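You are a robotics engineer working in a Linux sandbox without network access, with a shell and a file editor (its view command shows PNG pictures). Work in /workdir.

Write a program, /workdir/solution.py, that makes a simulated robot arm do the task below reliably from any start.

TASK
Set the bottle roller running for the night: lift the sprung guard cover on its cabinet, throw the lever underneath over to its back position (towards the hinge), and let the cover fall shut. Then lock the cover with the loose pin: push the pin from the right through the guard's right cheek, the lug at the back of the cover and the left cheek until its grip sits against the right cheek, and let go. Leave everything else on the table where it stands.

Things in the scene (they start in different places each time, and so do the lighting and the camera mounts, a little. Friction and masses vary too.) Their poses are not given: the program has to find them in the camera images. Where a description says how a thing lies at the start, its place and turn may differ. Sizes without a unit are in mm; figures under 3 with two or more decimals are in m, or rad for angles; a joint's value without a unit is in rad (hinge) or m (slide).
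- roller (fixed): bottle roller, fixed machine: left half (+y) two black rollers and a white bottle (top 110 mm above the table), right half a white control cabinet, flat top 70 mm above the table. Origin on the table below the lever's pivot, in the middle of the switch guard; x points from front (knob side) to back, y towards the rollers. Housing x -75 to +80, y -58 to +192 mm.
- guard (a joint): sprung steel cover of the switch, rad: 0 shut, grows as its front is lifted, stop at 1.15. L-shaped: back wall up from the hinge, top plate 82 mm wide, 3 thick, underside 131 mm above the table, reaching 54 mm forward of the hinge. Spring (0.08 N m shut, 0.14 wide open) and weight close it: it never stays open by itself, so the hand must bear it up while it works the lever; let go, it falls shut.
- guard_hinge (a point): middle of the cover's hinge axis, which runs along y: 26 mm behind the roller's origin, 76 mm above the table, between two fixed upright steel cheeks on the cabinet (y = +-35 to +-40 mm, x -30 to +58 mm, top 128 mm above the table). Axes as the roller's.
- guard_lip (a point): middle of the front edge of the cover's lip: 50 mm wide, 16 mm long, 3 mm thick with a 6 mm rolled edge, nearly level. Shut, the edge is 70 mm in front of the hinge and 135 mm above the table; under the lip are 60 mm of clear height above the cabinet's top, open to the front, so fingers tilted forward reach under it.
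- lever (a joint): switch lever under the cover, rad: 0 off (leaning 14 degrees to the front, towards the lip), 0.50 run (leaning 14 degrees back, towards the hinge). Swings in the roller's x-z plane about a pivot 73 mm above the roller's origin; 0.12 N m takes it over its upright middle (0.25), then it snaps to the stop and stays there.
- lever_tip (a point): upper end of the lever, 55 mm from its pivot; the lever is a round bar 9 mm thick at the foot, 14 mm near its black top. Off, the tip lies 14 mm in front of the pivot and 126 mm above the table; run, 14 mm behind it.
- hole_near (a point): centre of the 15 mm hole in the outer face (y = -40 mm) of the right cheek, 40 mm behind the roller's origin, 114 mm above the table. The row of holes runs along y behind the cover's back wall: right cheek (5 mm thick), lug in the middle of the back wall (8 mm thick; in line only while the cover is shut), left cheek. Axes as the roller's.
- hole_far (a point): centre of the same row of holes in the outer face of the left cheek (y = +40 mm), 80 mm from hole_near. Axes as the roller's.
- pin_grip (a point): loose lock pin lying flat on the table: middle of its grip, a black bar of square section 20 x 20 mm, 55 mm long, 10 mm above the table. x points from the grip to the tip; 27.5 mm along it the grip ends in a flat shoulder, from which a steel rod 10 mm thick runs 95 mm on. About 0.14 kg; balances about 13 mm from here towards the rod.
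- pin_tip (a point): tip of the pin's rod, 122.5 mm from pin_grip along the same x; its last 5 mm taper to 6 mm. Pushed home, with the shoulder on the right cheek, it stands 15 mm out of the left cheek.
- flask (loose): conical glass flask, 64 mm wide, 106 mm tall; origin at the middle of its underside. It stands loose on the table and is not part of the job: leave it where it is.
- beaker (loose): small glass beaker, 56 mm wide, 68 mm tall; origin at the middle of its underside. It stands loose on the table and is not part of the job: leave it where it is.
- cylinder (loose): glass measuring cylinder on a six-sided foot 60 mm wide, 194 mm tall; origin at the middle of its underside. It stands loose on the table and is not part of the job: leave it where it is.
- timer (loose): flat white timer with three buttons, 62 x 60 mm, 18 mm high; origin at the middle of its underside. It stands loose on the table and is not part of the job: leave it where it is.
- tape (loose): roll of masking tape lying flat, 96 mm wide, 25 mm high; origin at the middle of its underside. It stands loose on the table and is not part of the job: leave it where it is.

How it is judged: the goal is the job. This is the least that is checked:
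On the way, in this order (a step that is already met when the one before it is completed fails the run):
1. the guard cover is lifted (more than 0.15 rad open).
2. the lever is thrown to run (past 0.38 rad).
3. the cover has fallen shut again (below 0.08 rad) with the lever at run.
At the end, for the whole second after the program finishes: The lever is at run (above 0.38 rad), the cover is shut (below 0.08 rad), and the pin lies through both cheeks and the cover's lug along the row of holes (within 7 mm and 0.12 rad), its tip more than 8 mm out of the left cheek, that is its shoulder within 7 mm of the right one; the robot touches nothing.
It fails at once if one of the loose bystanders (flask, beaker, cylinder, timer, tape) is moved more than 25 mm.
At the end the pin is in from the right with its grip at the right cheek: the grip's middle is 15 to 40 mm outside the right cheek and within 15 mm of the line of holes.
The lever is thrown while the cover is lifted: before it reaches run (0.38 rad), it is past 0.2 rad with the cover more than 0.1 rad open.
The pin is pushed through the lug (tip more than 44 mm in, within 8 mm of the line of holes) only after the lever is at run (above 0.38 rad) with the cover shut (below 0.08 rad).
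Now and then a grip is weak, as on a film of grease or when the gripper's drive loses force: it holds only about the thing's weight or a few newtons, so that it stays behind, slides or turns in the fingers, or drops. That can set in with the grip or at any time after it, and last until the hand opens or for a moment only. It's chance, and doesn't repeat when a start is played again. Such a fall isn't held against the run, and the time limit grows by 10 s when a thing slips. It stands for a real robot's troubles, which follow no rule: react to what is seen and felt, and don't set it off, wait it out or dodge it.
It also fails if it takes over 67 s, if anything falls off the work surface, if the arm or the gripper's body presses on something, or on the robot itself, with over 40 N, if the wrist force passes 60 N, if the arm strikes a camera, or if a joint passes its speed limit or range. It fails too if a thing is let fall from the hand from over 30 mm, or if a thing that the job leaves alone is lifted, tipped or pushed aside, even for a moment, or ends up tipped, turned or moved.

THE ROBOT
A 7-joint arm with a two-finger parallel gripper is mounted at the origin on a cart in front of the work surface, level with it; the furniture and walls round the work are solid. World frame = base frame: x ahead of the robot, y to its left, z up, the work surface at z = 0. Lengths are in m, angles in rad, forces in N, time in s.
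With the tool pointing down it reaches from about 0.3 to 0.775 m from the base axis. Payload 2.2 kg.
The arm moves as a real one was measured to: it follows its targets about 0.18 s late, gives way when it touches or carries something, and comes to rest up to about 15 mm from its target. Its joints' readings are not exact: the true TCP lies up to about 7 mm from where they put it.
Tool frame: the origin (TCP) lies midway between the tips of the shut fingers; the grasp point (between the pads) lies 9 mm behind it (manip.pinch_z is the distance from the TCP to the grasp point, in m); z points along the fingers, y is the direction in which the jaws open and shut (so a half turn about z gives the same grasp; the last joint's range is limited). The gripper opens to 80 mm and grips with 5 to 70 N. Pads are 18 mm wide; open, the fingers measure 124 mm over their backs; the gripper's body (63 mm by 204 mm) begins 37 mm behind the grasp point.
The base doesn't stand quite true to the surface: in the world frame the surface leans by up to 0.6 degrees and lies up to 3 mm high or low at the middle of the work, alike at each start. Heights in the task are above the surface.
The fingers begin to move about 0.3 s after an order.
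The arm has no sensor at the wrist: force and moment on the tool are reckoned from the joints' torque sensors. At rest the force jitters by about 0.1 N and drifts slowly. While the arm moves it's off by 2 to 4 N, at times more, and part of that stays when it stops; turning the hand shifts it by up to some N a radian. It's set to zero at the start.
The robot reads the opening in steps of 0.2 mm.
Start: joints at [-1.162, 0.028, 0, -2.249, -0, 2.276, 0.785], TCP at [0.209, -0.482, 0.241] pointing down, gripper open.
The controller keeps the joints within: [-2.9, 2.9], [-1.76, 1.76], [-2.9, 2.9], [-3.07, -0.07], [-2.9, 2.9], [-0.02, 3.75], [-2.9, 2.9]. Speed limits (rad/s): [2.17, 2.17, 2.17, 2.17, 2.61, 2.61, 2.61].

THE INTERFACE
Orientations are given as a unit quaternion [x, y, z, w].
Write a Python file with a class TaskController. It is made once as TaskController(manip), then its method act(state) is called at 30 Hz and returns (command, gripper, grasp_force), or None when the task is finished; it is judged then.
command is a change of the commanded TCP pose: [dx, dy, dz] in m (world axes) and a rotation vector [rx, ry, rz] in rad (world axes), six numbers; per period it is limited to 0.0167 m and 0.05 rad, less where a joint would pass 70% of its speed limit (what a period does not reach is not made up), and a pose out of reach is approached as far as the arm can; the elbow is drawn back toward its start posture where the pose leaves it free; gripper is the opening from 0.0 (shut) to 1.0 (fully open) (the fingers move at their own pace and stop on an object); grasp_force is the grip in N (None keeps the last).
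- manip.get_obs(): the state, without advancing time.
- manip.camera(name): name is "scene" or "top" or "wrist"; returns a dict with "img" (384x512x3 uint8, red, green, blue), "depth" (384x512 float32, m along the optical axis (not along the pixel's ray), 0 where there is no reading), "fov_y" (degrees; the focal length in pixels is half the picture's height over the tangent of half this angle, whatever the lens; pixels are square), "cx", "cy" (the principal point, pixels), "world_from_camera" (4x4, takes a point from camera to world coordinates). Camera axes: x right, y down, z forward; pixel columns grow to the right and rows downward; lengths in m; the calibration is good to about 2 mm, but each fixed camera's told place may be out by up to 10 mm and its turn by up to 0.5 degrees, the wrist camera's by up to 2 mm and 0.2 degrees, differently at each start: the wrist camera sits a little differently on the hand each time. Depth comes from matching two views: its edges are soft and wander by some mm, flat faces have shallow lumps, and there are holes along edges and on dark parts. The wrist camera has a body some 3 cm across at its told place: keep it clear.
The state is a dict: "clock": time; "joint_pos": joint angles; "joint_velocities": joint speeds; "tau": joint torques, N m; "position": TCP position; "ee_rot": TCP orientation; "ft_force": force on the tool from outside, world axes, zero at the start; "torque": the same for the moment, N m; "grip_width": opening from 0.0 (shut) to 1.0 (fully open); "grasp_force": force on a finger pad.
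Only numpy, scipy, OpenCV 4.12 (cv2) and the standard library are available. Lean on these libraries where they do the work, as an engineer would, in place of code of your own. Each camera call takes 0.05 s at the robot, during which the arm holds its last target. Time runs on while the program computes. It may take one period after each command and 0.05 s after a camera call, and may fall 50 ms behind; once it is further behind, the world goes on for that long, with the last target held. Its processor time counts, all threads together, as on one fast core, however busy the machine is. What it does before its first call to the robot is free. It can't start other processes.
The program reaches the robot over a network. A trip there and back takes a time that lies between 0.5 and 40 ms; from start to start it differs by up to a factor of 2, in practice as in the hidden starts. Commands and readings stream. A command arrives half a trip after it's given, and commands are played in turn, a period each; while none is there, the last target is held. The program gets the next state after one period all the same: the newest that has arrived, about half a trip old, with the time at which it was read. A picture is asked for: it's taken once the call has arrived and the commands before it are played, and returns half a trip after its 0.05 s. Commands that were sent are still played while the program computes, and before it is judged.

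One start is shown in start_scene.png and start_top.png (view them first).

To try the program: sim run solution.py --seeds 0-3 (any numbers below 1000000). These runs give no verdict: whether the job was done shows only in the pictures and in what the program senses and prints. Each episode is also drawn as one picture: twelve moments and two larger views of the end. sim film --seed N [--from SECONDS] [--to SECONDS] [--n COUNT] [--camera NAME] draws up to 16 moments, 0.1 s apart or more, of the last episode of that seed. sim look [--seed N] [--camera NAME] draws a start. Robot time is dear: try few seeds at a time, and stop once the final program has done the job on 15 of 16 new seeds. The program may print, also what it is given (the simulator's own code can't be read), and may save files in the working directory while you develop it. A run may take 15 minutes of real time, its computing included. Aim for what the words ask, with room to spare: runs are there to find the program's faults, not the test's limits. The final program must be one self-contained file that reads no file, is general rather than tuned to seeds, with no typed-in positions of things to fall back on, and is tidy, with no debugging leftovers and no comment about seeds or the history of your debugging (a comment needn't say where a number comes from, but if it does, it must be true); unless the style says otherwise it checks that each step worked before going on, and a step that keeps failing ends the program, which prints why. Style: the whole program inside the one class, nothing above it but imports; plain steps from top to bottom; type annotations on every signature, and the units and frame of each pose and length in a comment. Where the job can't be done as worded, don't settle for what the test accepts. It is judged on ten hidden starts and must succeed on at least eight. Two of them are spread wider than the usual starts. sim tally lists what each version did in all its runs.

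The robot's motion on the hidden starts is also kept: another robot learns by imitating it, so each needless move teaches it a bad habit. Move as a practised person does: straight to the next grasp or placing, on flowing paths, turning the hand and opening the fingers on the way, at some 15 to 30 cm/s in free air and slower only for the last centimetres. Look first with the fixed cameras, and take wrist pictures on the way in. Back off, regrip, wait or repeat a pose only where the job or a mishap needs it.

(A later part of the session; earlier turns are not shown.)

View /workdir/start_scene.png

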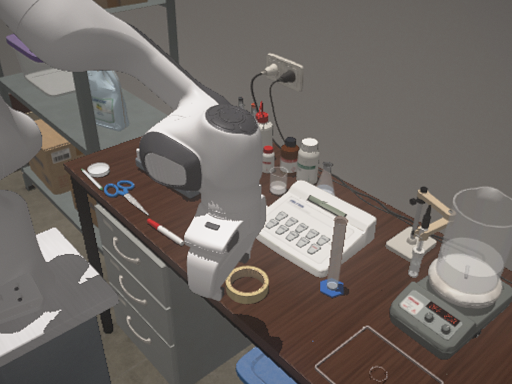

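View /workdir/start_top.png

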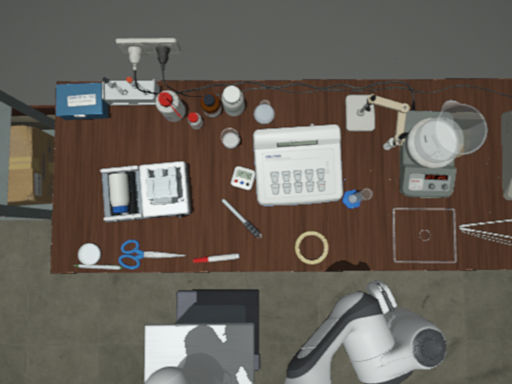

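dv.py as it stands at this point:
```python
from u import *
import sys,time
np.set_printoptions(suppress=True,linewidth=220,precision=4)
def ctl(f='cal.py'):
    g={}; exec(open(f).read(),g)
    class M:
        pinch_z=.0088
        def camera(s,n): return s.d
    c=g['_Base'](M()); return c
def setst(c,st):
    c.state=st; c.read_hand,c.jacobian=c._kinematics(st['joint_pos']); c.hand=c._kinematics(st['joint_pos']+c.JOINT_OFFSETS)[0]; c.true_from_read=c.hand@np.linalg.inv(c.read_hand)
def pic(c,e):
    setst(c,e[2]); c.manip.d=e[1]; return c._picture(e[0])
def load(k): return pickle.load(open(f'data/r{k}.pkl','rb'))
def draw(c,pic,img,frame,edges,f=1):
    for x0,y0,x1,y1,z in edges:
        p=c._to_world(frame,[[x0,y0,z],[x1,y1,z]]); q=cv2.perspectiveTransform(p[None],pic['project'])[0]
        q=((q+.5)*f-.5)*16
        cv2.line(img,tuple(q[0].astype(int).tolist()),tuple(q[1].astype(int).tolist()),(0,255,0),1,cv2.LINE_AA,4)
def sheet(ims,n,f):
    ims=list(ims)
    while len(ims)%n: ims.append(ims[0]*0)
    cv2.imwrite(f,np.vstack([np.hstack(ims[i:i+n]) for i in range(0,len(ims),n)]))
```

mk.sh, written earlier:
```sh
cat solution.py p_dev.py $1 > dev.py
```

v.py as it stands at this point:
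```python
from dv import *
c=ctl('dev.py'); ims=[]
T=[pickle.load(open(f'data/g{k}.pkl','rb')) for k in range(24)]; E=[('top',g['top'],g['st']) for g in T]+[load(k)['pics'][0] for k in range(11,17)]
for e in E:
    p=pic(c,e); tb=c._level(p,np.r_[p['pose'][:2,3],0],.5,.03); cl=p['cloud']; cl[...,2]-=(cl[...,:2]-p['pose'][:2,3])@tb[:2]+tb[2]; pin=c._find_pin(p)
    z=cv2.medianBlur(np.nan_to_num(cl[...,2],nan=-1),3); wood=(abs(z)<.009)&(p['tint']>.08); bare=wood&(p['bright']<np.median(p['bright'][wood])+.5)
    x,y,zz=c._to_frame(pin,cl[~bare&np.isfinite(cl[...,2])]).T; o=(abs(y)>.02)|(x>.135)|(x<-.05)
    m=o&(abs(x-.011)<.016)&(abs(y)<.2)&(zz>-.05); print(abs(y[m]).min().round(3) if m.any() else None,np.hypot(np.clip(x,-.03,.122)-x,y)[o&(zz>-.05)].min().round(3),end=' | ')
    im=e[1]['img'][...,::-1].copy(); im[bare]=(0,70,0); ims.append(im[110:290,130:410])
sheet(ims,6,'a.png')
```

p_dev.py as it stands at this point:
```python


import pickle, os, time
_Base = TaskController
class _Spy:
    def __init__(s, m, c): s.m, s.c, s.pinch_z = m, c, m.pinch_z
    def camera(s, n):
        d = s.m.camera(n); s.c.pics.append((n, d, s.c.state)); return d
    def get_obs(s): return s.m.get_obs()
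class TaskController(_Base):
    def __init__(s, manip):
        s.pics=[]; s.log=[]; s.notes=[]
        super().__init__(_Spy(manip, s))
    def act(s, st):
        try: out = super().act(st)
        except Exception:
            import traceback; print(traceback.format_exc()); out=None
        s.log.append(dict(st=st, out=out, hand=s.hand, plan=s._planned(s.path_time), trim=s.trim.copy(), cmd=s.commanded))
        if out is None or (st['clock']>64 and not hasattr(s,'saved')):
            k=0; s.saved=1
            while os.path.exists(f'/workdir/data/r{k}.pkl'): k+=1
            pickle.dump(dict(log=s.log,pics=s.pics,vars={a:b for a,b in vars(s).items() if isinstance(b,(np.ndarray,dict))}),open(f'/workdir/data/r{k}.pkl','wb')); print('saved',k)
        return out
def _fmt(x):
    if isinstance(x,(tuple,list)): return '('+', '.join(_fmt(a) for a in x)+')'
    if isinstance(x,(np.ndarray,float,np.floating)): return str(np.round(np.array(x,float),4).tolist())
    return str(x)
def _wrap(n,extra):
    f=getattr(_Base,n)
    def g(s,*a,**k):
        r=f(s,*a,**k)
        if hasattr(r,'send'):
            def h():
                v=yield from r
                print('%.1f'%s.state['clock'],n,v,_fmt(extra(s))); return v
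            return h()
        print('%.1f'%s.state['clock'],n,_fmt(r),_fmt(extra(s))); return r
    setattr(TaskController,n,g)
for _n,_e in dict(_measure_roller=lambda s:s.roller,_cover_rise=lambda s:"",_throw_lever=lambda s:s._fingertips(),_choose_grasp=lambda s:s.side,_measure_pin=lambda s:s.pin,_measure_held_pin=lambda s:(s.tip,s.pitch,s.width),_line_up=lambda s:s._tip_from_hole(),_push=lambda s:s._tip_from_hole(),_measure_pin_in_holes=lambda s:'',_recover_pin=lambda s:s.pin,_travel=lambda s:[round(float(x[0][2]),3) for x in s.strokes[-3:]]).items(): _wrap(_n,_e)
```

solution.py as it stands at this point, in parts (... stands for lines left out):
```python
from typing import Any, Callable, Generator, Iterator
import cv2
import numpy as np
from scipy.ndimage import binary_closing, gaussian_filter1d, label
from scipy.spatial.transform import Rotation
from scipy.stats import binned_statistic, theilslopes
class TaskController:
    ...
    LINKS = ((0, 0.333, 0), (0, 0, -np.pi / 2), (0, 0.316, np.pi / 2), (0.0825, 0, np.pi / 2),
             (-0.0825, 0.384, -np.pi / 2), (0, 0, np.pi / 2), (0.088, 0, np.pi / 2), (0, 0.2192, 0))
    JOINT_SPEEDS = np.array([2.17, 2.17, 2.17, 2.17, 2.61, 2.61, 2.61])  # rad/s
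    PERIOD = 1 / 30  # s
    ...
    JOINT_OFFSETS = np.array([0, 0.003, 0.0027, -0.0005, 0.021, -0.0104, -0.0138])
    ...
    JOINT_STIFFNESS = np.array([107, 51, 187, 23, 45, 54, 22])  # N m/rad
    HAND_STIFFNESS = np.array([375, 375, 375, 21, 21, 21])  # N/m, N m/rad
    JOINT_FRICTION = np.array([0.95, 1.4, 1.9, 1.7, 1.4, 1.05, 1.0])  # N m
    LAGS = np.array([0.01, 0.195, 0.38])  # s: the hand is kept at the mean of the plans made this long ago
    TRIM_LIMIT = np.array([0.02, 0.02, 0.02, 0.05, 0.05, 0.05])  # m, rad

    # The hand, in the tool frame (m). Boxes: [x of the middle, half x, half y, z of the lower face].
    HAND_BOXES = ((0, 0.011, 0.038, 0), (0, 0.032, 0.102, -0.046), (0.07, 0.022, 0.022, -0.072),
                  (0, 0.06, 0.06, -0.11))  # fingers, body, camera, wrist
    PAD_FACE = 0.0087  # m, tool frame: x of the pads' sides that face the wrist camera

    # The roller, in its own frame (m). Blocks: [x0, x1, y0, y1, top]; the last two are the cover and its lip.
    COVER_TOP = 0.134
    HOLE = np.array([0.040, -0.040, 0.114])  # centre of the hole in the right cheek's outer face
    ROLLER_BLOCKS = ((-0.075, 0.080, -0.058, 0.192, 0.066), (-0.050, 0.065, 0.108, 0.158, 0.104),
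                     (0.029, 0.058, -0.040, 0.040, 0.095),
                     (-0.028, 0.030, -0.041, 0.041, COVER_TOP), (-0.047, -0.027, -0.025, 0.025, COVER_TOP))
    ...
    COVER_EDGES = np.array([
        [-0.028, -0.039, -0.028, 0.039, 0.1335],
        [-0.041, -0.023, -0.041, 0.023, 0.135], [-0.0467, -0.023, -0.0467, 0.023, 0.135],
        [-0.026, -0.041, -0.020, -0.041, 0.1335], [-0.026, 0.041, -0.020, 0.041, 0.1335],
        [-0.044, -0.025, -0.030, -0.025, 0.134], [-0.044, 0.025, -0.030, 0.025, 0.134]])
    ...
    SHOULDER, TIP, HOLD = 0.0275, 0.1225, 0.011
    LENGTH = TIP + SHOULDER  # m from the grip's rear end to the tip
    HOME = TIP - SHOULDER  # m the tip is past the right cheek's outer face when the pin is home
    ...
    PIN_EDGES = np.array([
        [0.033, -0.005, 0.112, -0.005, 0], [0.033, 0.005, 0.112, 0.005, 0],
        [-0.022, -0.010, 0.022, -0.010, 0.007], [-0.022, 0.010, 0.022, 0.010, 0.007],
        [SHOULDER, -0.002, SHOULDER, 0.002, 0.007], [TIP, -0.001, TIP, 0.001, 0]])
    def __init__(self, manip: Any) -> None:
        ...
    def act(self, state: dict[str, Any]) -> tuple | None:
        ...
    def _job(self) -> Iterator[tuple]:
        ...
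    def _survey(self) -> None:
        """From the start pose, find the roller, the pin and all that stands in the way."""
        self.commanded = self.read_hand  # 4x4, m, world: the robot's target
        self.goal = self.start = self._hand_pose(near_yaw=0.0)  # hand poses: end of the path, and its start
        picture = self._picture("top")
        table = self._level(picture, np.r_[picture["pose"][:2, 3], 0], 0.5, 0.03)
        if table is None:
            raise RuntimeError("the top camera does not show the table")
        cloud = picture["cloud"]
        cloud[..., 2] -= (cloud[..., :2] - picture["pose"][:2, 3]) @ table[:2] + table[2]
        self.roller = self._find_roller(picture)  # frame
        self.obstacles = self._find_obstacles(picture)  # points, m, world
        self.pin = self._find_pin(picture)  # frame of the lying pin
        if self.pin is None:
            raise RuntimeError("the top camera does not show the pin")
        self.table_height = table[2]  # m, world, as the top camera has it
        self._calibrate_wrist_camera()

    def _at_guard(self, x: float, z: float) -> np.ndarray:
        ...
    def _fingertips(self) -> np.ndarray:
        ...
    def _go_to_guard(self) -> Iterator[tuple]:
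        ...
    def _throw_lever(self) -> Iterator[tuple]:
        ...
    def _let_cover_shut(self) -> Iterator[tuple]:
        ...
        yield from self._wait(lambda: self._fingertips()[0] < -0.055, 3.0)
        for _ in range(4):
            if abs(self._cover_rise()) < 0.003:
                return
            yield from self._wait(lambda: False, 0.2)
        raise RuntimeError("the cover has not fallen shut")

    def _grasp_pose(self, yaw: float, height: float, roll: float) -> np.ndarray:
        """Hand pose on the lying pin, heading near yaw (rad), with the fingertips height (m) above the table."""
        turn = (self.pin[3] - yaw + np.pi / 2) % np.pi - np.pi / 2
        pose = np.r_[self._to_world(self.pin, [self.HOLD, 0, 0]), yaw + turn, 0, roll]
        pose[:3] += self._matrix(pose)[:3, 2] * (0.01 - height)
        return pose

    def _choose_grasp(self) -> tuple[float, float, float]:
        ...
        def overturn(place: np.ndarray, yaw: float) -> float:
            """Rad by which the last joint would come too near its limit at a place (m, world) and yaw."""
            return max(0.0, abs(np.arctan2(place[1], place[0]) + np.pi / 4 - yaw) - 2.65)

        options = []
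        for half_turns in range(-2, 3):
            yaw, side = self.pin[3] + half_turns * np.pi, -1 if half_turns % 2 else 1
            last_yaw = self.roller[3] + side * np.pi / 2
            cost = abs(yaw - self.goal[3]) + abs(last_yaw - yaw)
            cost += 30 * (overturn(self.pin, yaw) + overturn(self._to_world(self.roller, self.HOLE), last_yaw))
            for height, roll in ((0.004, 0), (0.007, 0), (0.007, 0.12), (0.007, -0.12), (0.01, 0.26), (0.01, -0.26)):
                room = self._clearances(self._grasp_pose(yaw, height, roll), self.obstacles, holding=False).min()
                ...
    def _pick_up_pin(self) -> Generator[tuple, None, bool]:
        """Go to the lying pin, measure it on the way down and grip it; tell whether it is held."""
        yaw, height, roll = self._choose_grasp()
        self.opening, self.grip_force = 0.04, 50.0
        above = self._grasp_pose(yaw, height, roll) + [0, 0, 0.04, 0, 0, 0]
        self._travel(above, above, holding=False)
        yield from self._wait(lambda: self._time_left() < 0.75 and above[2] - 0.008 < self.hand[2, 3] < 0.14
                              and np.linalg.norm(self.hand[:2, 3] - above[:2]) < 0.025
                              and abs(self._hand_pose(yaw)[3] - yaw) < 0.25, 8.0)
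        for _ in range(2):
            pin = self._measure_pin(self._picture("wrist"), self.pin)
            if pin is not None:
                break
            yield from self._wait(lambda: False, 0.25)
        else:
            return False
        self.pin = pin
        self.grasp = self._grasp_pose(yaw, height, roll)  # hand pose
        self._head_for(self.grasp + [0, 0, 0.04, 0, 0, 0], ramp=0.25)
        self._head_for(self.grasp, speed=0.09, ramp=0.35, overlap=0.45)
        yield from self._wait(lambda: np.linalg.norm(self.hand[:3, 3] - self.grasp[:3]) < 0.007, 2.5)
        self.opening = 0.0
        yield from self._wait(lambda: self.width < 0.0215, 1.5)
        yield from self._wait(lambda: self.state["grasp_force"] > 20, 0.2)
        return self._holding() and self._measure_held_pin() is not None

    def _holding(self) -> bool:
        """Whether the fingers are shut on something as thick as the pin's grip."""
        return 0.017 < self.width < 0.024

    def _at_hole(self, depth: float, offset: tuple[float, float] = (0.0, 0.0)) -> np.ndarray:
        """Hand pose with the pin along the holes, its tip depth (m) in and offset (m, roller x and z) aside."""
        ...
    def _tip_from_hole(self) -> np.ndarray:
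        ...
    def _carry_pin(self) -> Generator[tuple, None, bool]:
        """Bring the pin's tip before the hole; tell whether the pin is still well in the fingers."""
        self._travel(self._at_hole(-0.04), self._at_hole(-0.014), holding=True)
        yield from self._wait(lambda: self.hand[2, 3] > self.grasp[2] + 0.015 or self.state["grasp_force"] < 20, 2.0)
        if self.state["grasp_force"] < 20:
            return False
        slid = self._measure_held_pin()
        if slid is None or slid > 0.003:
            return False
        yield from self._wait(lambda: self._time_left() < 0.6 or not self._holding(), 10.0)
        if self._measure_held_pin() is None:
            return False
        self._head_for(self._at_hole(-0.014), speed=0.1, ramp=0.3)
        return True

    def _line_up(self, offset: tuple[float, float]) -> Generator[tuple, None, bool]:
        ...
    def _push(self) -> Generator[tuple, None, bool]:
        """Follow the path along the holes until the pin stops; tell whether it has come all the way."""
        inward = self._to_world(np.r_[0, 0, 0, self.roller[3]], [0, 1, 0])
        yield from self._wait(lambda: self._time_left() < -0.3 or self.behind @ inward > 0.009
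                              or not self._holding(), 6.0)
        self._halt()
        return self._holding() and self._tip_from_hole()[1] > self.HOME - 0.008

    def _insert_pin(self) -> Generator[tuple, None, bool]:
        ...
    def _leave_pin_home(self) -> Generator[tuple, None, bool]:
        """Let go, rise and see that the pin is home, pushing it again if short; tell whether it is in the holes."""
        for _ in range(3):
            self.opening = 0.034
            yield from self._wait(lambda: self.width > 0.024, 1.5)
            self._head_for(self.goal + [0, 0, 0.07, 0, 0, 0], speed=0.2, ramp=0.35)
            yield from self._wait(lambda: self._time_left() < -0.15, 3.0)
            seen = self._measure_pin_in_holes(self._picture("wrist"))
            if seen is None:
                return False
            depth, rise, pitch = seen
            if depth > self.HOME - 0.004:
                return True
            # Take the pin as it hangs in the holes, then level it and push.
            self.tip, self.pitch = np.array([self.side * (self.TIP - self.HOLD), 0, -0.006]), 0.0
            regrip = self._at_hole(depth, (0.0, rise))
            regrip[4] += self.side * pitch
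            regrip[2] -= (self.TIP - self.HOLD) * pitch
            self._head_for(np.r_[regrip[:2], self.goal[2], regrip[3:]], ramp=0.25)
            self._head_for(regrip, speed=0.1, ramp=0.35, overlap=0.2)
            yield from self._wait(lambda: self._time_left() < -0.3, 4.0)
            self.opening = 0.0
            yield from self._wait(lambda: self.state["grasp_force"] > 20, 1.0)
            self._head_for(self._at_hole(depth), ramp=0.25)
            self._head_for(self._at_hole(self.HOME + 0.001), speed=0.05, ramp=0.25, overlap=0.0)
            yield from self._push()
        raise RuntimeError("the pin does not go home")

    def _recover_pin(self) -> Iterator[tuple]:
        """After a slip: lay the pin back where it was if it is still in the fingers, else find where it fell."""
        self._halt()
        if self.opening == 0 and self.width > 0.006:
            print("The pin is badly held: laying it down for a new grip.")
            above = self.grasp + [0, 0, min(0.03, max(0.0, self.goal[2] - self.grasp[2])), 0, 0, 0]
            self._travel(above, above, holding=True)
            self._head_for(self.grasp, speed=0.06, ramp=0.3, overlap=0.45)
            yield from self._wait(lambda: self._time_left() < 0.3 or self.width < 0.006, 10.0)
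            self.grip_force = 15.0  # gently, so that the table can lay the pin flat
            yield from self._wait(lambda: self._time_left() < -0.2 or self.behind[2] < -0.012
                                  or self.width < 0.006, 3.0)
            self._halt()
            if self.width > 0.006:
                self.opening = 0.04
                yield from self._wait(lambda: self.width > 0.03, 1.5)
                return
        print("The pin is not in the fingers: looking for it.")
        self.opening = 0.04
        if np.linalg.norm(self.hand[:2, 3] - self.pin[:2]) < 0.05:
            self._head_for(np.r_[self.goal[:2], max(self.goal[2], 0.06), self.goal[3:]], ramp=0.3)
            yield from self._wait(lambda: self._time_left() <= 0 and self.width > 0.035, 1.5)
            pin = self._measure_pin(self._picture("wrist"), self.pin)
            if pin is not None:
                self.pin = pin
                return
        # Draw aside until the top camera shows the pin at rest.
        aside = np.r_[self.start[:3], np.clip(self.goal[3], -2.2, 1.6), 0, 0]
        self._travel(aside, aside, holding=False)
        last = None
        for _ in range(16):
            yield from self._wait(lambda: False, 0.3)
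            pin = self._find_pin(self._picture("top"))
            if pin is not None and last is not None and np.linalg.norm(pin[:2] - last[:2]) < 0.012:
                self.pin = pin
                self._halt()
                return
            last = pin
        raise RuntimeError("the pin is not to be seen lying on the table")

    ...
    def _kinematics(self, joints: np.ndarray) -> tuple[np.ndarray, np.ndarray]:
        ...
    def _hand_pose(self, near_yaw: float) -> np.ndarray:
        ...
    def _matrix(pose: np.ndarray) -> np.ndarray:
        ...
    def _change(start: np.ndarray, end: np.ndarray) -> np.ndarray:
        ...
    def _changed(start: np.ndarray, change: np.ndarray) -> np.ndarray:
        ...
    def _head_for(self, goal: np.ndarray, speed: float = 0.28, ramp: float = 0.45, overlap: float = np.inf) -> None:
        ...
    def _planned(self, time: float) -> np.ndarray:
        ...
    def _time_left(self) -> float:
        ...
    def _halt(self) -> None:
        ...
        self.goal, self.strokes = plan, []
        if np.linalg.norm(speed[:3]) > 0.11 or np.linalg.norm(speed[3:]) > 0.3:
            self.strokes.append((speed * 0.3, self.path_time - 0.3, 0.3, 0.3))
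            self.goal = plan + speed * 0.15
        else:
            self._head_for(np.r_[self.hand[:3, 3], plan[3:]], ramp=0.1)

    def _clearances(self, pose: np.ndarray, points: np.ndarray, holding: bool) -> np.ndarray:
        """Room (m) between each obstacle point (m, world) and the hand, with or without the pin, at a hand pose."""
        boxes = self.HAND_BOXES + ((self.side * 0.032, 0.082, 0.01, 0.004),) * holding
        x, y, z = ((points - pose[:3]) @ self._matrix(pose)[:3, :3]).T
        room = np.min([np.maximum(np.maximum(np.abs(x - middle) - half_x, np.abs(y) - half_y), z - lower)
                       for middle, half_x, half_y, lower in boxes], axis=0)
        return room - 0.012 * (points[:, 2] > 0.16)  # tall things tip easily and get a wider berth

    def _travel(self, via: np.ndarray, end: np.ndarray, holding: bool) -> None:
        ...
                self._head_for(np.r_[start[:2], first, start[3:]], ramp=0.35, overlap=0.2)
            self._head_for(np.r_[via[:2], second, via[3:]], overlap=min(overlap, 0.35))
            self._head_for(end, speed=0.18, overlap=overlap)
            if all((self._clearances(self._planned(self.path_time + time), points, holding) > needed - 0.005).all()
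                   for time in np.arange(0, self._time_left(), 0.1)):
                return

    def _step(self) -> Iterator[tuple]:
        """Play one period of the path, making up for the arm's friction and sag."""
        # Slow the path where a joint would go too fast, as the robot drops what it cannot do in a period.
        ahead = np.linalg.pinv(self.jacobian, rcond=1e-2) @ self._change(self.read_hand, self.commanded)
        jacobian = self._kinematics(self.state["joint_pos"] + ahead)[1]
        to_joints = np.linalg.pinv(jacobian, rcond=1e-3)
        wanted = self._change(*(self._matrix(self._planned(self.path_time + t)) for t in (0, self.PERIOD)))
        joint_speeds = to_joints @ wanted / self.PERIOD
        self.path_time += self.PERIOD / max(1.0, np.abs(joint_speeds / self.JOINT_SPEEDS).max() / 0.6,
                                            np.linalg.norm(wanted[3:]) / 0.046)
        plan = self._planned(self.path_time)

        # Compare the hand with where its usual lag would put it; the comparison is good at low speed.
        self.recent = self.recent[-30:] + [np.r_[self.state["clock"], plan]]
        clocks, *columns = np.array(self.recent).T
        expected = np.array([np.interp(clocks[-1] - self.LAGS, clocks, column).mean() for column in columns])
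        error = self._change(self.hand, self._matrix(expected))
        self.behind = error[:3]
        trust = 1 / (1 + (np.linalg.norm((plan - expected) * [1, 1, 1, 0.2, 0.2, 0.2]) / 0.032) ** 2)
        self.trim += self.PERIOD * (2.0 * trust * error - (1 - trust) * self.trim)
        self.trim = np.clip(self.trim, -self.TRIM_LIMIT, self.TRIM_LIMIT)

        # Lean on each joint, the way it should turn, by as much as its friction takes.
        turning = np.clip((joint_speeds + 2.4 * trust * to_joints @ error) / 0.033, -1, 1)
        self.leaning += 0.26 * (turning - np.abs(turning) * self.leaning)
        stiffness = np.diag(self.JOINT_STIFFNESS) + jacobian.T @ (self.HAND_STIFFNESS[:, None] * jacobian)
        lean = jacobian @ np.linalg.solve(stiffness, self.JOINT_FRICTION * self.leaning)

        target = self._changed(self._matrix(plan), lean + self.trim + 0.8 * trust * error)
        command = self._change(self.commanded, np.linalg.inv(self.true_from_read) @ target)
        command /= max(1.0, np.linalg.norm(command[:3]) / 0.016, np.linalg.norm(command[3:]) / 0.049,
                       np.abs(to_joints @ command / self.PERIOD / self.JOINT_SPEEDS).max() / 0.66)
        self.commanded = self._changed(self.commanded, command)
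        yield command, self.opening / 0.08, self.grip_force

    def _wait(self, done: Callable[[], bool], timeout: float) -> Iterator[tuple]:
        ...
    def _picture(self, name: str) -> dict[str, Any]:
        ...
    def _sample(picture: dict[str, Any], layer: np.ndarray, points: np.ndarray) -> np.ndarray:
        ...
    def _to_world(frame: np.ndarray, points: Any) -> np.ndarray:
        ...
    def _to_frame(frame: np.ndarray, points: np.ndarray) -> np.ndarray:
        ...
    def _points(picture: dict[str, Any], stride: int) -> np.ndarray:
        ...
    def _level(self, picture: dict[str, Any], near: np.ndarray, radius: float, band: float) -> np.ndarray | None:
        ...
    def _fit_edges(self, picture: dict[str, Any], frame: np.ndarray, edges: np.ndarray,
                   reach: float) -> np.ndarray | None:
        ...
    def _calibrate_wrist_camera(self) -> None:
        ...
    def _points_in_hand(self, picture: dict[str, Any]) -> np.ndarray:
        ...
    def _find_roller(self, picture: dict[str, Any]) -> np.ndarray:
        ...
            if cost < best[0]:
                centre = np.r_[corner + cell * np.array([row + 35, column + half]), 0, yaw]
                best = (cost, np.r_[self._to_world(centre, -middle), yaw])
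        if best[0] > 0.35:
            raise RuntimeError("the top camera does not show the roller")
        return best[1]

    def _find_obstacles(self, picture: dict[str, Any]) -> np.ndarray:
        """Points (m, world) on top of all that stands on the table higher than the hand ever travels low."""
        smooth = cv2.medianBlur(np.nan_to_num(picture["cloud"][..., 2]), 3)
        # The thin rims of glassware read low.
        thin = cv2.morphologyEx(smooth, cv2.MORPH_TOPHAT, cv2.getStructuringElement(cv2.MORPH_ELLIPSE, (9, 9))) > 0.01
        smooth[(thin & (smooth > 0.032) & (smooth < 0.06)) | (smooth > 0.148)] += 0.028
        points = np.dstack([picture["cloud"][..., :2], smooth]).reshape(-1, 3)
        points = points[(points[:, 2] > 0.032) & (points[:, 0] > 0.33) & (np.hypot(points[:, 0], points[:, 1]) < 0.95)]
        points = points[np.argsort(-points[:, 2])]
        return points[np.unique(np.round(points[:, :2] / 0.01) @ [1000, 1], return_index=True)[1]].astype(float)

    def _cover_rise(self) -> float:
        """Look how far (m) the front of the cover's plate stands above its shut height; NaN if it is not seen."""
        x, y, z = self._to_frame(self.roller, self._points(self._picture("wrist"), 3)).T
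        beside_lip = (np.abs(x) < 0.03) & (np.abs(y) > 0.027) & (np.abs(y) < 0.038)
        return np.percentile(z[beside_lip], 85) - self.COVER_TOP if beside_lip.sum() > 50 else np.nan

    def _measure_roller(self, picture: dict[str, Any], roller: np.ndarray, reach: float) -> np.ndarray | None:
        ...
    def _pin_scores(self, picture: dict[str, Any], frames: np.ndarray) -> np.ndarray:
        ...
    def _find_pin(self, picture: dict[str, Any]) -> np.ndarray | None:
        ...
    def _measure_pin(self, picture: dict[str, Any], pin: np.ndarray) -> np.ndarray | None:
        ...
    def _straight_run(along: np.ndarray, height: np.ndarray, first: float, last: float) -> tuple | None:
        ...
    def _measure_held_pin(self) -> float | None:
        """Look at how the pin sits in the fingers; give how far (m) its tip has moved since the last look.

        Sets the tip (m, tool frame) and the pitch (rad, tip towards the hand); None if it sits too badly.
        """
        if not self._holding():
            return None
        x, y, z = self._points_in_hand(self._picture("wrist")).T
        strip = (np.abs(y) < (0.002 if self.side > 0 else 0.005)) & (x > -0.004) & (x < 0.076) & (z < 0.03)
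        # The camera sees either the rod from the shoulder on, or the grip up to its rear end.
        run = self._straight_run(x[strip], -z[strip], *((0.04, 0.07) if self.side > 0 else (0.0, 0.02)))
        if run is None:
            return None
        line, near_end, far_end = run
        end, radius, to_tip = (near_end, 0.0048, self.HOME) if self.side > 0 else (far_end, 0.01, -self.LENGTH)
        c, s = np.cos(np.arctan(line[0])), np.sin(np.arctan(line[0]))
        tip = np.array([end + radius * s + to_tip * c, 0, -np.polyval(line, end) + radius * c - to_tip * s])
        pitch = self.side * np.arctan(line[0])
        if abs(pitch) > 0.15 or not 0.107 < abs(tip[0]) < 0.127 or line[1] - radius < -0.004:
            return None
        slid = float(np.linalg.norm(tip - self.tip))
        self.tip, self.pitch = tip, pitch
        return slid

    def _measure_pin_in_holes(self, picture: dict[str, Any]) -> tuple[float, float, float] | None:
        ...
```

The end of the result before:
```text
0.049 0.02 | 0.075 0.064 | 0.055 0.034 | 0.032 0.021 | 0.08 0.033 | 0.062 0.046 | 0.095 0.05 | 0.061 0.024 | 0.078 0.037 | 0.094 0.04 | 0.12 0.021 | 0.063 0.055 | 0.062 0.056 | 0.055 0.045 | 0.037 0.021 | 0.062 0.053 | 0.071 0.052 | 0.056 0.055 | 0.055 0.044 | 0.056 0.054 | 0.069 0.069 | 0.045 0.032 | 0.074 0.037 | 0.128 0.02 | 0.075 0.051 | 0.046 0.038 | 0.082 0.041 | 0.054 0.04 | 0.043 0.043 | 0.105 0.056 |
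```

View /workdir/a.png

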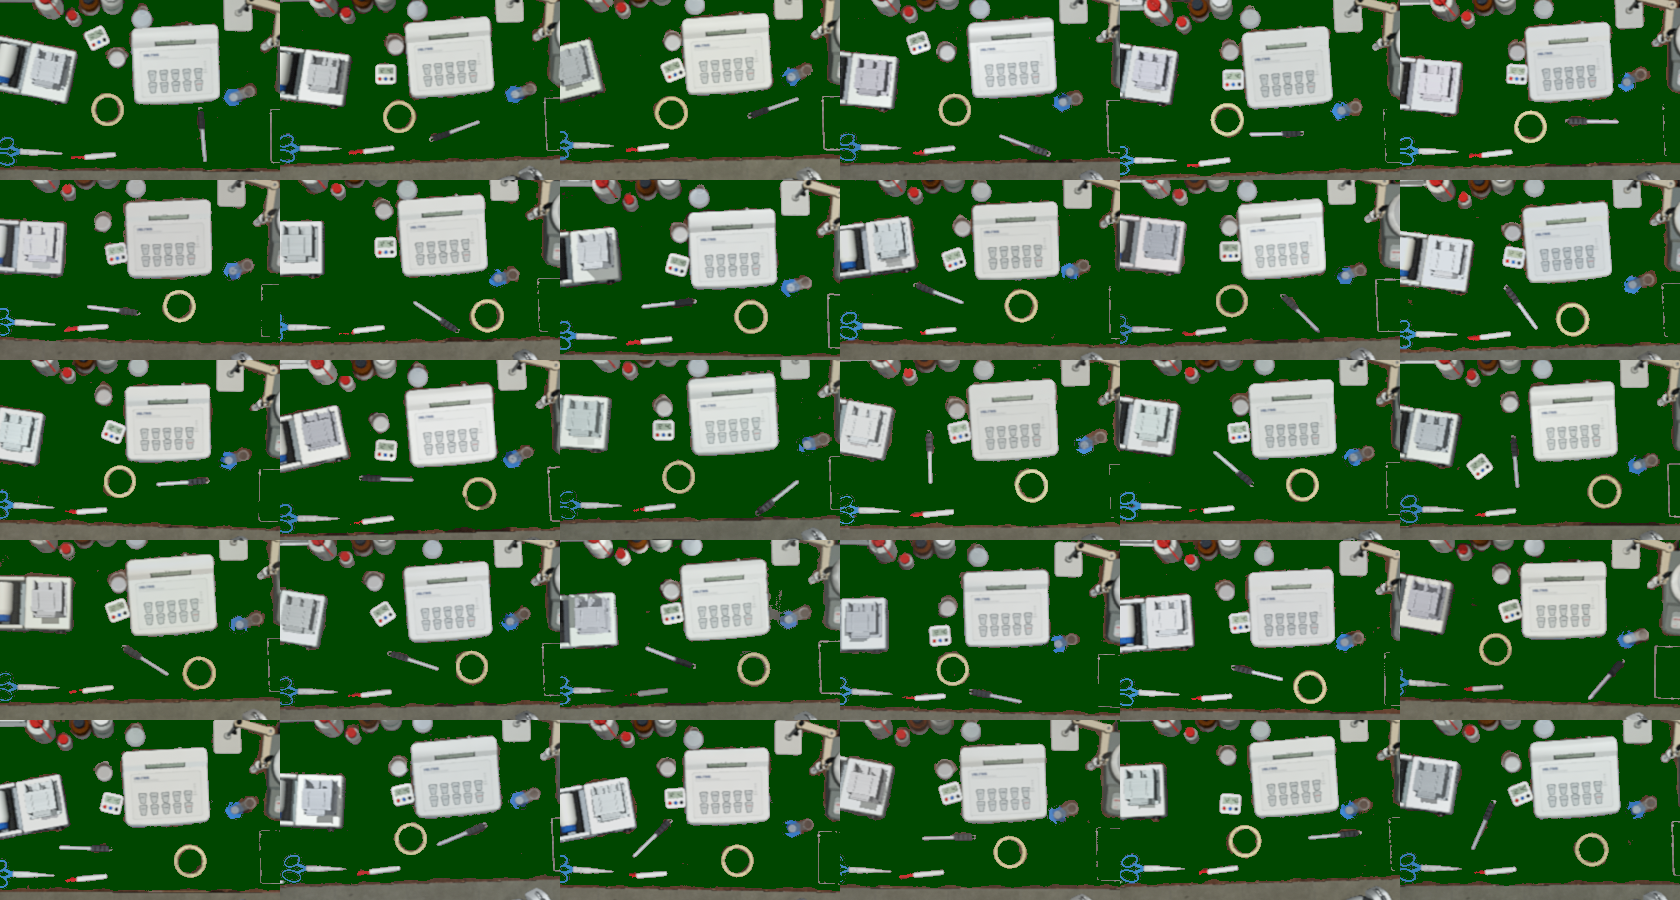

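```bash
cd /workdir; python3 - <<'E'
exec(open('ed.py').read())
between("    def _grasp_pose","    def _holding",'''    def _grasp_pose(self, pin: np.ndarray, hold: float, yaw: float, height: float, roll: float) -> np.ndarray:
        """Hand pose on a lying pin (frame), hold (m) along it, heading near yaw, fingertips height (m) up."""
        turn = (pin[3] - yaw + np.pi / 2) % np.pi - np.pi / 2
        pose = np.r_[self._to_world(pin, [hold, 0, 0]), yaw + turn, 0, roll]
        pose[:3] += self._matrix(pose)[:3, 2] * (0.01 - height)
        return pose

    def _choose_grasp(self, pin: np.ndarray, hold: float) -> tuple[float, int, tuple[float, float, float]]:
        """The grasp hold (m) along a lying pin (frame) that is clear, in the wrist's range and turns least.

        Gives its room (m), the rod's side, and its yaw (rad), height (m) and roll (rad).
        """
        def overturn(place: np.ndarray, yaw: float) -> float:
            """Rad by which the last joint would come too near its limit at a place (m, world) and yaw."""
            return max(0.0, abs(np.arctan2(place[1], place[0]) + np.pi / 4 - yaw) - 2.65)

        points = self._obstacles_near(pin, 0.22)
        options = []
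        for half_turns in range(-2, 3):
            yaw, side = pin[3] + half_turns * np.pi, -1 if half_turns % 2 else 1
            if overturn(pin, yaw) > 0.2:
                continue
            last_yaw = self.roller[3] + side * np.pi / 2
            cost = abs(yaw - self.goal[3]) + abs(last_yaw - yaw)
            cost += 30 * (overturn(pin, yaw) + overturn(self._to_world(self.roller, self.HOLE), last_yaw))
            for height, roll in ((0.004, 0), (0.007, 0), (0.007, 0.12), (0.007, -0.12), (0.01, 0.26), (0.01, -0.26)):
                room = self._clearances(self._grasp_pose(pin, hold, yaw, height, roll), points).min(initial=1.0)
                awkward = 100 * height + 15 * abs(roll) + 500 * max(0.0, 0.006 - room) + 20 * (room < 0.002)
                options.append((cost + awkward, room, side, (yaw, height, roll)))
        return min(options)[1:]

    def _grip_pin(self, hold: float, grasp: tuple[float, float, float]) -> Generator[tuple, None, bool]:
        """Go to the lying pin, measure it on the way down and shut the fingers hold (m) along it.

        grasp: yaw (rad), height (m) and roll (rad). Tells whether there is something between the fingers.
        """
        self.opening, self.grip_force = self.OPEN, 50.0
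        hover = np.array([0, 0, 0.04, 0, 0, 0])  # m, world
        above = self._grasp_pose(self.pin, hold, *grasp) + hover
        self._travel(above, above)
        yield from self._wait(lambda: self._time_left() < 0.75 and above[2] - 0.008 < self.hand[2, 3] < 0.14
                              and np.linalg.norm(self.hand[:2, 3] - above[:2]) < 0.025
                              and abs(self._hand_pose(above[3])[3] - above[3]) < 0.25, 8.0)
        for _ in range(2):
            pin = self._measure_pin(self._picture("wrist"), self.pin)
            if pin is not None:
                break
            yield from self._wait(lambda: False, 0.25)
        else:
            return False
        self.pin = pin
        self.grasp = self._grasp_pose(pin, hold, *grasp)  # hand pose
        self._head_for(self.grasp + hover, ramp=0.22)
        self._head_for(self.grasp, speed=0.09, ramp=0.35, overlap=0.35)
        yield from self._wait(lambda: np.linalg.norm(self.hand[:3, 3] - self.grasp[:3]) < 0.007, 2.5)
        self.opening = 0.0
        yield from self._wait(lambda: self.width < 0.0215, 1.5)
        yield from self._wait(lambda: self.state["grasp_force"] > 20, 0.3)
        return self.width > 0.006

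    def _slide_pin_clear(self) -> Generator[tuple, None, bool]:
        """Take a hemmed-in pin by its rod and slide it to where its grip is in reach; tell whether it went."""
        for hold in (0.05, 0.07, 0.09, 0.11):  # m, pin frame
            room, self.side, grasp = self._choose_grasp(self.pin, hold)
            shift = self._free_slide(hold, grasp) if room > 0.008 and grasp[2] == 0 else None
            if shift is not None:
                break
        else:
            raise RuntimeError("the pin lies too close to other things for the hand to reach it")
        if not (yield from self._grip_pin(hold, grasp)):
            return False
        self._head_for(self.grasp + np.r_[shift[:2], 0.002, 0, 0, 0], speed=0.12, ramp=0.35)
        yield from self._wait(lambda: self._time_left() < 0.05, 4.0)
        self.opening = self.OPEN
        yield from self._wait(lambda: self.width > 0.02, 1.5)
        self.pin[:2] += shift[:2]
        return True

    def _free_slide(self, hold: float, grasp: tuple[float, float, float]) -> np.ndarray | None:
        """The shortest free shift (m, world) of the pin, held hold (m) along, that brings its grip in reach."""
        points = self._obstacles_near(self.pin, 0.33)
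        start = self._grasp_pose(self.pin, hold, *grasp)
        needed = np.minimum(self._clearances(start, points, hold), 0.012) - 0.002
        ends = self._to_world(self.pin, [[-self.SHOULDER, 0, 0], [self.TIP, 0, 0]])
        for length in (0.04, 0.06, 0.08, 0.11):
            for heading in self.pin[3] + np.radians([0, 30, -30, 60, -60, 90, -90, 135, -135, 180]):
                shift = length * np.array([np.cos(heading), np.sin(heading), 0, 0, 0, 0])
                there = self._grasp_pose(self.pin + shift[:4], self.HOLD, *grasp)
                if ((ends[:, 0].min() + shift[0] > self.table_front + 0.02 or shift[0] >= 0)
                        and self._clearances(there, points).min(initial=1.0) > 0.01
                        and all((self._clearances(start + part * shift, points, hold) > needed).all()
                                for part in (0.25, 0.5, 0.75, 1.0))):
                    return shift[:3]
        return None

    def _pick_up_pin(self) -> Generator[tuple, None, bool]:
        """Take the pin by its grip; tell whether it is well held."""
        if self._choose_grasp(self.pin, self.HOLD)[0] < 0.002 and not (yield from self._slide_pin_clear()):
            return False
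        room, self.side, grasp = self._choose_grasp(self.pin, self.HOLD)
        return room > 0 and (yield from self._grip_pin(self.HOLD, grasp)) and self._measure_held_pin() is not None

''')
between("    def _clearances","    def _step(",'''    def _obstacles_near(self, place: np.ndarray, radius: float) -> np.ndarray:
        """The obstacle points (m, world) within a radius (m) of a place (m, world), seen from above."""
        return self.obstacles[np.linalg.norm(self.obstacles[:, :2] - place[:2], axis=1) < radius]

    def _clearances(self, pose: np.ndarray, points: np.ndarray, hold: float | None = None) -> np.ndarray:
        """Room (m) from each point (m, world) to the hand at a hand pose, and to the pin if held hold (m) along."""
        pin_box = () if hold is None else ((self.side * (0.044 - hold), 0.08, 0.01, 0.004),)
        x, y, z = ((points - pose[:3]) @ self._matrix(pose)[:3, :3]).T
        room = np.min([np.maximum(np.maximum(np.abs(x - middle) - half_x, np.abs(y) - half_y), z - lower)
                       for middle, half_x, half_y, lower in self.HAND_BOXES + pin_box], axis=0)
        return room - 0.012 * (points[:, 2] > 0.16)  # tall things tip easily and get a wider berth

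    def _travel(self, via: np.ndarray, end: np.ndarray, hold: float | None = None) -> None:
        """Plan the lowest, roundest path that is clear: up, over to above via, down to end (hand poses).

        hold: m along the pin at which it is carried, None with an empty hand.
        """
        start, strokes = self.goal, self.strokes
        distance, turn = np.linalg.norm((end - start)[:2]), abs(end[3] - start[3])
        if distance < 0.025 and turn < 0.3:
            self._head_for(end, speed=0.15, ramp=0.3)
            return
        points = self._obstacles_near((start + end) / 2, distance / 2 + 0.16)
        needed = np.minimum(np.minimum(*(self._clearances(pose, points, hold) for pose in (start, end))), 0.021)
        # Routes: [height to rise to first, height above via (m, world), s by which the strokes overlap].
        low = max(via[2], np.clip(start[2], 0.11, 0.13))
        routes = [(0.07, low, 0.55), (0.11, low, 0.45), (0.07, 0.16, 0.45), (0.16, low, 0.45), (0.16, 0.16, 0.4),
                  (0.16, 0.19, 0.25), (0.225, low, 0.4), (0.225, 0.16, 0.4), (0.225, 0.225, 0.2)]
        if distance < 0.12 and turn < 0.3 and start[2] < end[2]:
            routes.insert(0, (end[2], end[2], 0.3))
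        for first, second, overlap in routes:
            self.goal, self.strokes = start, list(strokes)
            if start[2] < first:
                self._head_for(np.r_[start[:2], first, start[3:]], ramp=0.35, overlap=0.2)
            self._head_for(np.r_[via[:2], second, via[3:]], overlap=min(overlap, 0.35))
            if not np.allclose(self.goal, end):
                self._head_for(end, speed=0.18, overlap=overlap)
            if all((self._clearances(self._planned(self.path_time + time), points, hold) > needed - 0.005).all()
                   for time in np.arange(0, self._time_left(), 0.1)):
                return

''')
s=s.replace(", holding=True)",", self.HOLD)").replace(", holding=False)",")")
s=s.replace("self.opening = 0.04\n","self.opening = self.OPEN\n").replace("self.opening = 0.034\n","self.opening = self.OPEN\n")
rep("self.width > 0.035, 1.5","self.width > 0.03, 1.5")
rep("    PAD_FACE =","    OPEN = 0.034  # m between the pads as they go round the pin\n    PAD_FACE =")
rep("((0, 0.011, 0.038, 0)","((0, 0.011, 0.036, 0)")
rep("""        self.obstacles = self._find_obstacles(picture)  # points, m, world
""","")
rep("""        self.table_height =""","""        self.obstacles, self.table_front = self._find_obstacles(picture)  # points, and an x (m, world)
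        self.table_height =""")
between("    def _find_obstacles","    def _cover_rise",'''    def _find_obstacles(self, picture: dict[str, Any]) -> tuple[np.ndarray, float]:
        """Points (m, world) on top of all that stands on the table but the pin, and the x of its front edge."""
        cloud = picture["cloud"]
        heights = cv2.medianBlur(np.nan_to_num(cloud[..., 2], nan=-1), 3)
        wood = (np.abs(heights) < 0.009) & (picture["tint"] > 0.08) & np.isfinite(cloud[..., 0])
        bare = wood & (picture["bright"] < np.median(picture["bright"][wood]) + 0.5)
        front = np.percentile(cloud[bare, 0], 0.5)
        # The thin rims of glassware read low, and so do flat things.
        disc = cv2.getStructuringElement(cv2.MORPH_ELLIPSE, (9, 9))
        thin = cv2.morphologyEx(np.maximum(heights, 0), cv2.MORPH_TOPHAT, disc) > 0.01
        heights[(thin & (heights > 0.032) & (heights < 0.06)) | (heights > 0.148)] += 0.028
        points = np.dstack([cloud[..., :2], np.maximum(heights, 0.026)])[~bare & (heights > 0.007)]
        x, y, z = self._to_frame(self.pin, points).T
        on_pin = (np.abs(y) < 0.022) & (x > -0.05) & (x < 0.135) & (z < 0.03)
        points = points[~on_pin & (points[:, 0] > front) & (np.hypot(points[:, 0], points[:, 1]) < 0.95)]
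        points = points[np.argsort(-points[:, 2])]
        highest_in_cell = np.unique(np.round(points[:, :2] / 0.008) @ [1000, 1], return_index=True)[1]
        return points[highest_in_cell].astype(float), front

''')
rep("abs(pitch) > 0.15","abs(pitch) > 0.22")
between("        yield from self._wait(lambda: self._time_left() < -0.3 or self.behind @ inward","        self._halt()",'''        yield from self._wait(lambda: self._time_left() < (-0.1 if self._tip_from_hole()[1] > self.HOME - 0.003 else -0.4)
                              or self.behind @ inward > 0.009 or not self._holding(), 6.0)
''')
save()
E
sed -i 's/_choose_grasp=lambda s:s.side,/_grip_pin=lambda s:(s.side,s.grasp,s.width),_free_slide=lambda s:"",/' p_dev.py; sh mk.sh; cat > t2.py <<'E'
from dv import *
c=ctl('dev.py')
class M:
    def camera(s,n): return s.d[n]
c.manip=M()
G=[pickle.load(open(f'data/g{k}.pkl','rb')) for k in range(24)]
for k in sys.argv[1:]:
    d=load(int(k)); G.append(dict(top=d['pics'][0][1],wrist=d['pics'][1][1],st=d['pics'][0][2]))
for k,g in enumerate(G):
    c.manip.d=g; setst(c,g['st']); c.camera_shift={'top':np.zeros(3),'wrist':np.zeros(3)}; t=time.process_time(); c._survey(); t1=time.process_time(); c.obstacles[:,2]+=.003; c.pin[2]+=.003; c.roller[2]+=.003
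    c.strokes=[]; c.goal=c._at_guard(-.066,.122); room,c.side,gr=c._choose_grasp(c.pin,c.HOLD); G=c._grasp_pose(c.pin,c.HOLD,*gr); ab=G+[0,0,.04,0,0,0]; c._travel(ab,ab); t2=time.process_time()
    z=lambda:(np.cumsum([s[0][2] for s in c.strokes]).round(2),round(c._time_left(),1)); z1=z()
    if room<.002: print([(c._choose_grasp(c.pin,h),c._free_slide(h,c._choose_grasp(c.pin,h)[2])) for h in (.05,.07,.09)])
    c.strokes=[]; c.goal=G; c.tip=np.array([c.side*.1115,0,-.006]); c.pitch=0; c._travel(c._at_hole(-.04),c._at_hole(-.014),c.HOLD); t3=time.process_time()
    print(k,c.side,np.array(gr),round(room,3),z1,z(),round(c.table_front,3),np.diff([t,t1,t2,t3]).round(2))
E
OMP_NUM_THREADS=1 python3 t2.py 11 12 13 14 15 16| sed 's/np.float64//g;s/array//g'
```

```text
0 -1 [0.0698 0.004  0.    ] 0.017 (([ 0.  , -0.08]), (2.5)) (([0.06, 0.1 , 0.1 ]), (2.5)) 0.318 [0.34 0.01 0.01]
1 1 [-1.2566  0.004   0.    ] 0.02 (([ 0.  , -0.08]), (2.1)) (([0.06, 0.1 , 0.1 ]), (3.1)) 0.321 [0.18 0.01 0.01]
2 1 [-1.2566  0.004   0.    ] 0.012 (([ 0.  , -0.08]), (2.7)) (([0.22, 0.22, 0.1 ]), (4.5)) 0.308 [0.18 0.01 0.03]
3 1 [1.1868 0.004  0.    ] 0.034 (([ 0.  , -0.08]), (2.6)) (([0.06, 0.1 , 0.1 ]), (2.4)) 0.314 [0.28 0.02 0.01]
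4 -1 [-1.6057  0.004   0.    ] 0.013 (([ 0.  , -0.08]), (2.3)) (([0.06, 0.1 , 0.1 ]), (2.1)) 0.304 [0.17 0.01 0.01]
5 1 [-1.6057  0.004   0.    ] 0.012 (([ 0.04,  0.  , -0.08]), (2.8)) (([0.06, 0.1 , 0.1 ]), (3.4)) 0.312 [0.15 0.01 0.01]
6 1 [1.4661 0.004  0.    ] 0.018 (([ 0.  , -0.08]), (1.9)) (([0.06, 0.1 , 0.1 ]), (1.9)) 0.313 [0.17 0.01 0.01]
7 1 [0.9774 0.004  0.    ] 0.024 (([ 0.  , -0.08]), (2.4)) (([0.06, 0.1 , 0.1 ]), (2.4)) 0.317 [0.17 0.01 0.01]
8 -1 [-1.4661  0.004   0.    ] 0.013 (([ 0.  , -0.08]), (2.0)) (([0.06, 0.1 , 0.1 ]), (1.9)) 0.301 [0.2  0.01 0.01]
9 -1 [1.1868 0.004  0.    ] 0.008 (([ 0.  , -0.08]), (1.6)) (([0.1, 0.1, 0.1]), (3.2)) 0.324 [0.16 0.01 0.01]
10 -1 [0.7679 0.004  0.    ] 0.017 (([ 0.  , -0.08]), (2.3)) (([0.06, 0.1 , 0.1 ]), (3.0)) 0.314 [0.17 0.01 0.01]
11 -1 [0.5585 0.004  0.    ] 0.011 (([ 0.  , -0.08]), (1.5)) (([0.06, 0.1 , 0.1 ]), (2.8)) 0.313 [0.16 0.01 0.01]
12 1 [1.6755 0.004  0.    ] 0.01 (([ 0.  , -0.08]), (2.7)) (([0.06, 0.1 , 0.1 ]), (2.4)) 0.313 [0.15 0.01 0.01]
13 -1 [1.4661 0.004  0.    ] 0.017 (([ 0.  , -0.08]), (1.8)) (([0.1, 0.1, 0.1]), (3.4)) 0.312 [0.16 0.01 0.01]
14 1 [-0.9774  0.004   0.    ] 0.047 (([ 0.  , -0.08]), (2.8)) (([0.06, 0.1 , 0.1 ]), (3.0)) 0.323 [0.17 0.01 0.01]
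15 -1 [0.    0.004 0.   ] 0.013 (([ 0.04,  0.04, -0.08]), (2.2)) (([0.06, 0.1 , 0.1 ]), (2.4)) 0.312 [0.16 0.01 0.01]
16 1 [0.8378 0.004  0.    ] 0.016 (([ 0.  , -0.08]), (1.8)) (([0.06, 0.1 , 0.1 ]), (1.8)) 0.307 [0.16 0.01 0.01]
17 -1 [0.0698 0.004  0.    ] 0.009 (([ 0.04,  0.  , -0.08]), (2.1)) (([0.06, 0.1 , 0.1 ]), (2.5)) 0.317 [0.16 0.01 0.01]
18 -1 [0.9774 0.004  0.    ] 0.01 (([ 0.  , -0.08]), (1.7)) (([0.06, 0.1 , 0.1 ]), (3.1)) 0.304 [0.17 0.01 0.01]
19 1 [-1.885  0.004  0.   ] 0.009 (([ 0.04,  0.  , -0.08]), (2.6)) (([0.06, 0.1 , 0.1 ]), (3.6)) 0.321 [0.16 0.01 0.01]
20 1 [1.1868 0.004  0.    ] 0.014 (([ 0.  , -0.08]), (1.7)) (([0.06, 0.1 , 0.1 ]), (1.8)) 0.31 [0.25 0.01 0.01]
21 -1 [1.3963 0.004  0.    ] 0.026 (([ 0.  , -0.08]), (2.1)) (([0.06, 0.1 , 0.1 ]), (3.3)) 0.322 [0.17 0.01 0.01]
22 -1 [1.3265 0.004  0.    ] 0.016 (([ 0.  , -0.08]), (1.7)) (([0.06, 0.1 , 0.1 ]), (3.2)) 0.311 [0.16 0.01 0.01]
23 1 [2.3736 0.004  0.    ] 0.007 (([ 0.  , -0.08]), (2.9)) (([0.06, 0.1 , 0.1 ]), (2.6)) 0.313 [0.17 0.01 0.01]
24 1 [1.5359 0.004  0.    ] 0.024 (([ 0.  , -0.08]), (1.8)) (([0.15, 0.1 , 0.1 ]), (2.2)) 0.315 [0.16 0.01 0.01]
25 -1 [-1.2566  0.004   0.    ] 0.01 (([ 0.  , -0.08]), (2.4)) (([0.06, 0.1 , 0.1 ]), (2.2)) 0.324 [0.19 0.01 0.01]
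26 -1 [-0.7679  0.01    0.26  ] 0.004 (([ 0.  , -0.07]), (1.6)) (([0.15, 0.15, 0.1 ]), (2.0)) 0.315 [0.18 0.01 0.02]
27 -1 [-1.5359  0.004   0.    ] 0.009 (([ 0.  , -0.08]), (1.8)) (([0.06, 0.1 , 0.1 ]), (1.8)) 0.309 [0.19 0.01 0.01]
[(((0.006463879028170239), 1, ((1.6057029118347832), 0.007, -0.12)), ([-0.0021,  0.06  ,  0.    ])), (((0.012310038690790764), 1, ((1.6057029118347832), 0.007, -0.12)), ([-0.0021,  0.06  ,  0.    ])), (((0.011243577077984825), 1, ((1.6057029118347832), 0.004, 0)), ([-0.0318,  0.0509,  0.    ]))]
28 1 [ 1.6057  0.01   -0.26  ] -0.009 (([ 0.1 ,  0.1 , -0.07]), (4.3)) (([0.21, 0.21, 0.1 ]), (3.9)) 0.322 [0.18 0.09 0.04]
29 -1 [-0.4189  0.004   0.    ] 0.007 (([ 0.  , -0.08]), (1.4)) (([0.06, 0.1 , 0.1 ]), (2.1)) 0.302 [0.17 0.01 0.01]
```

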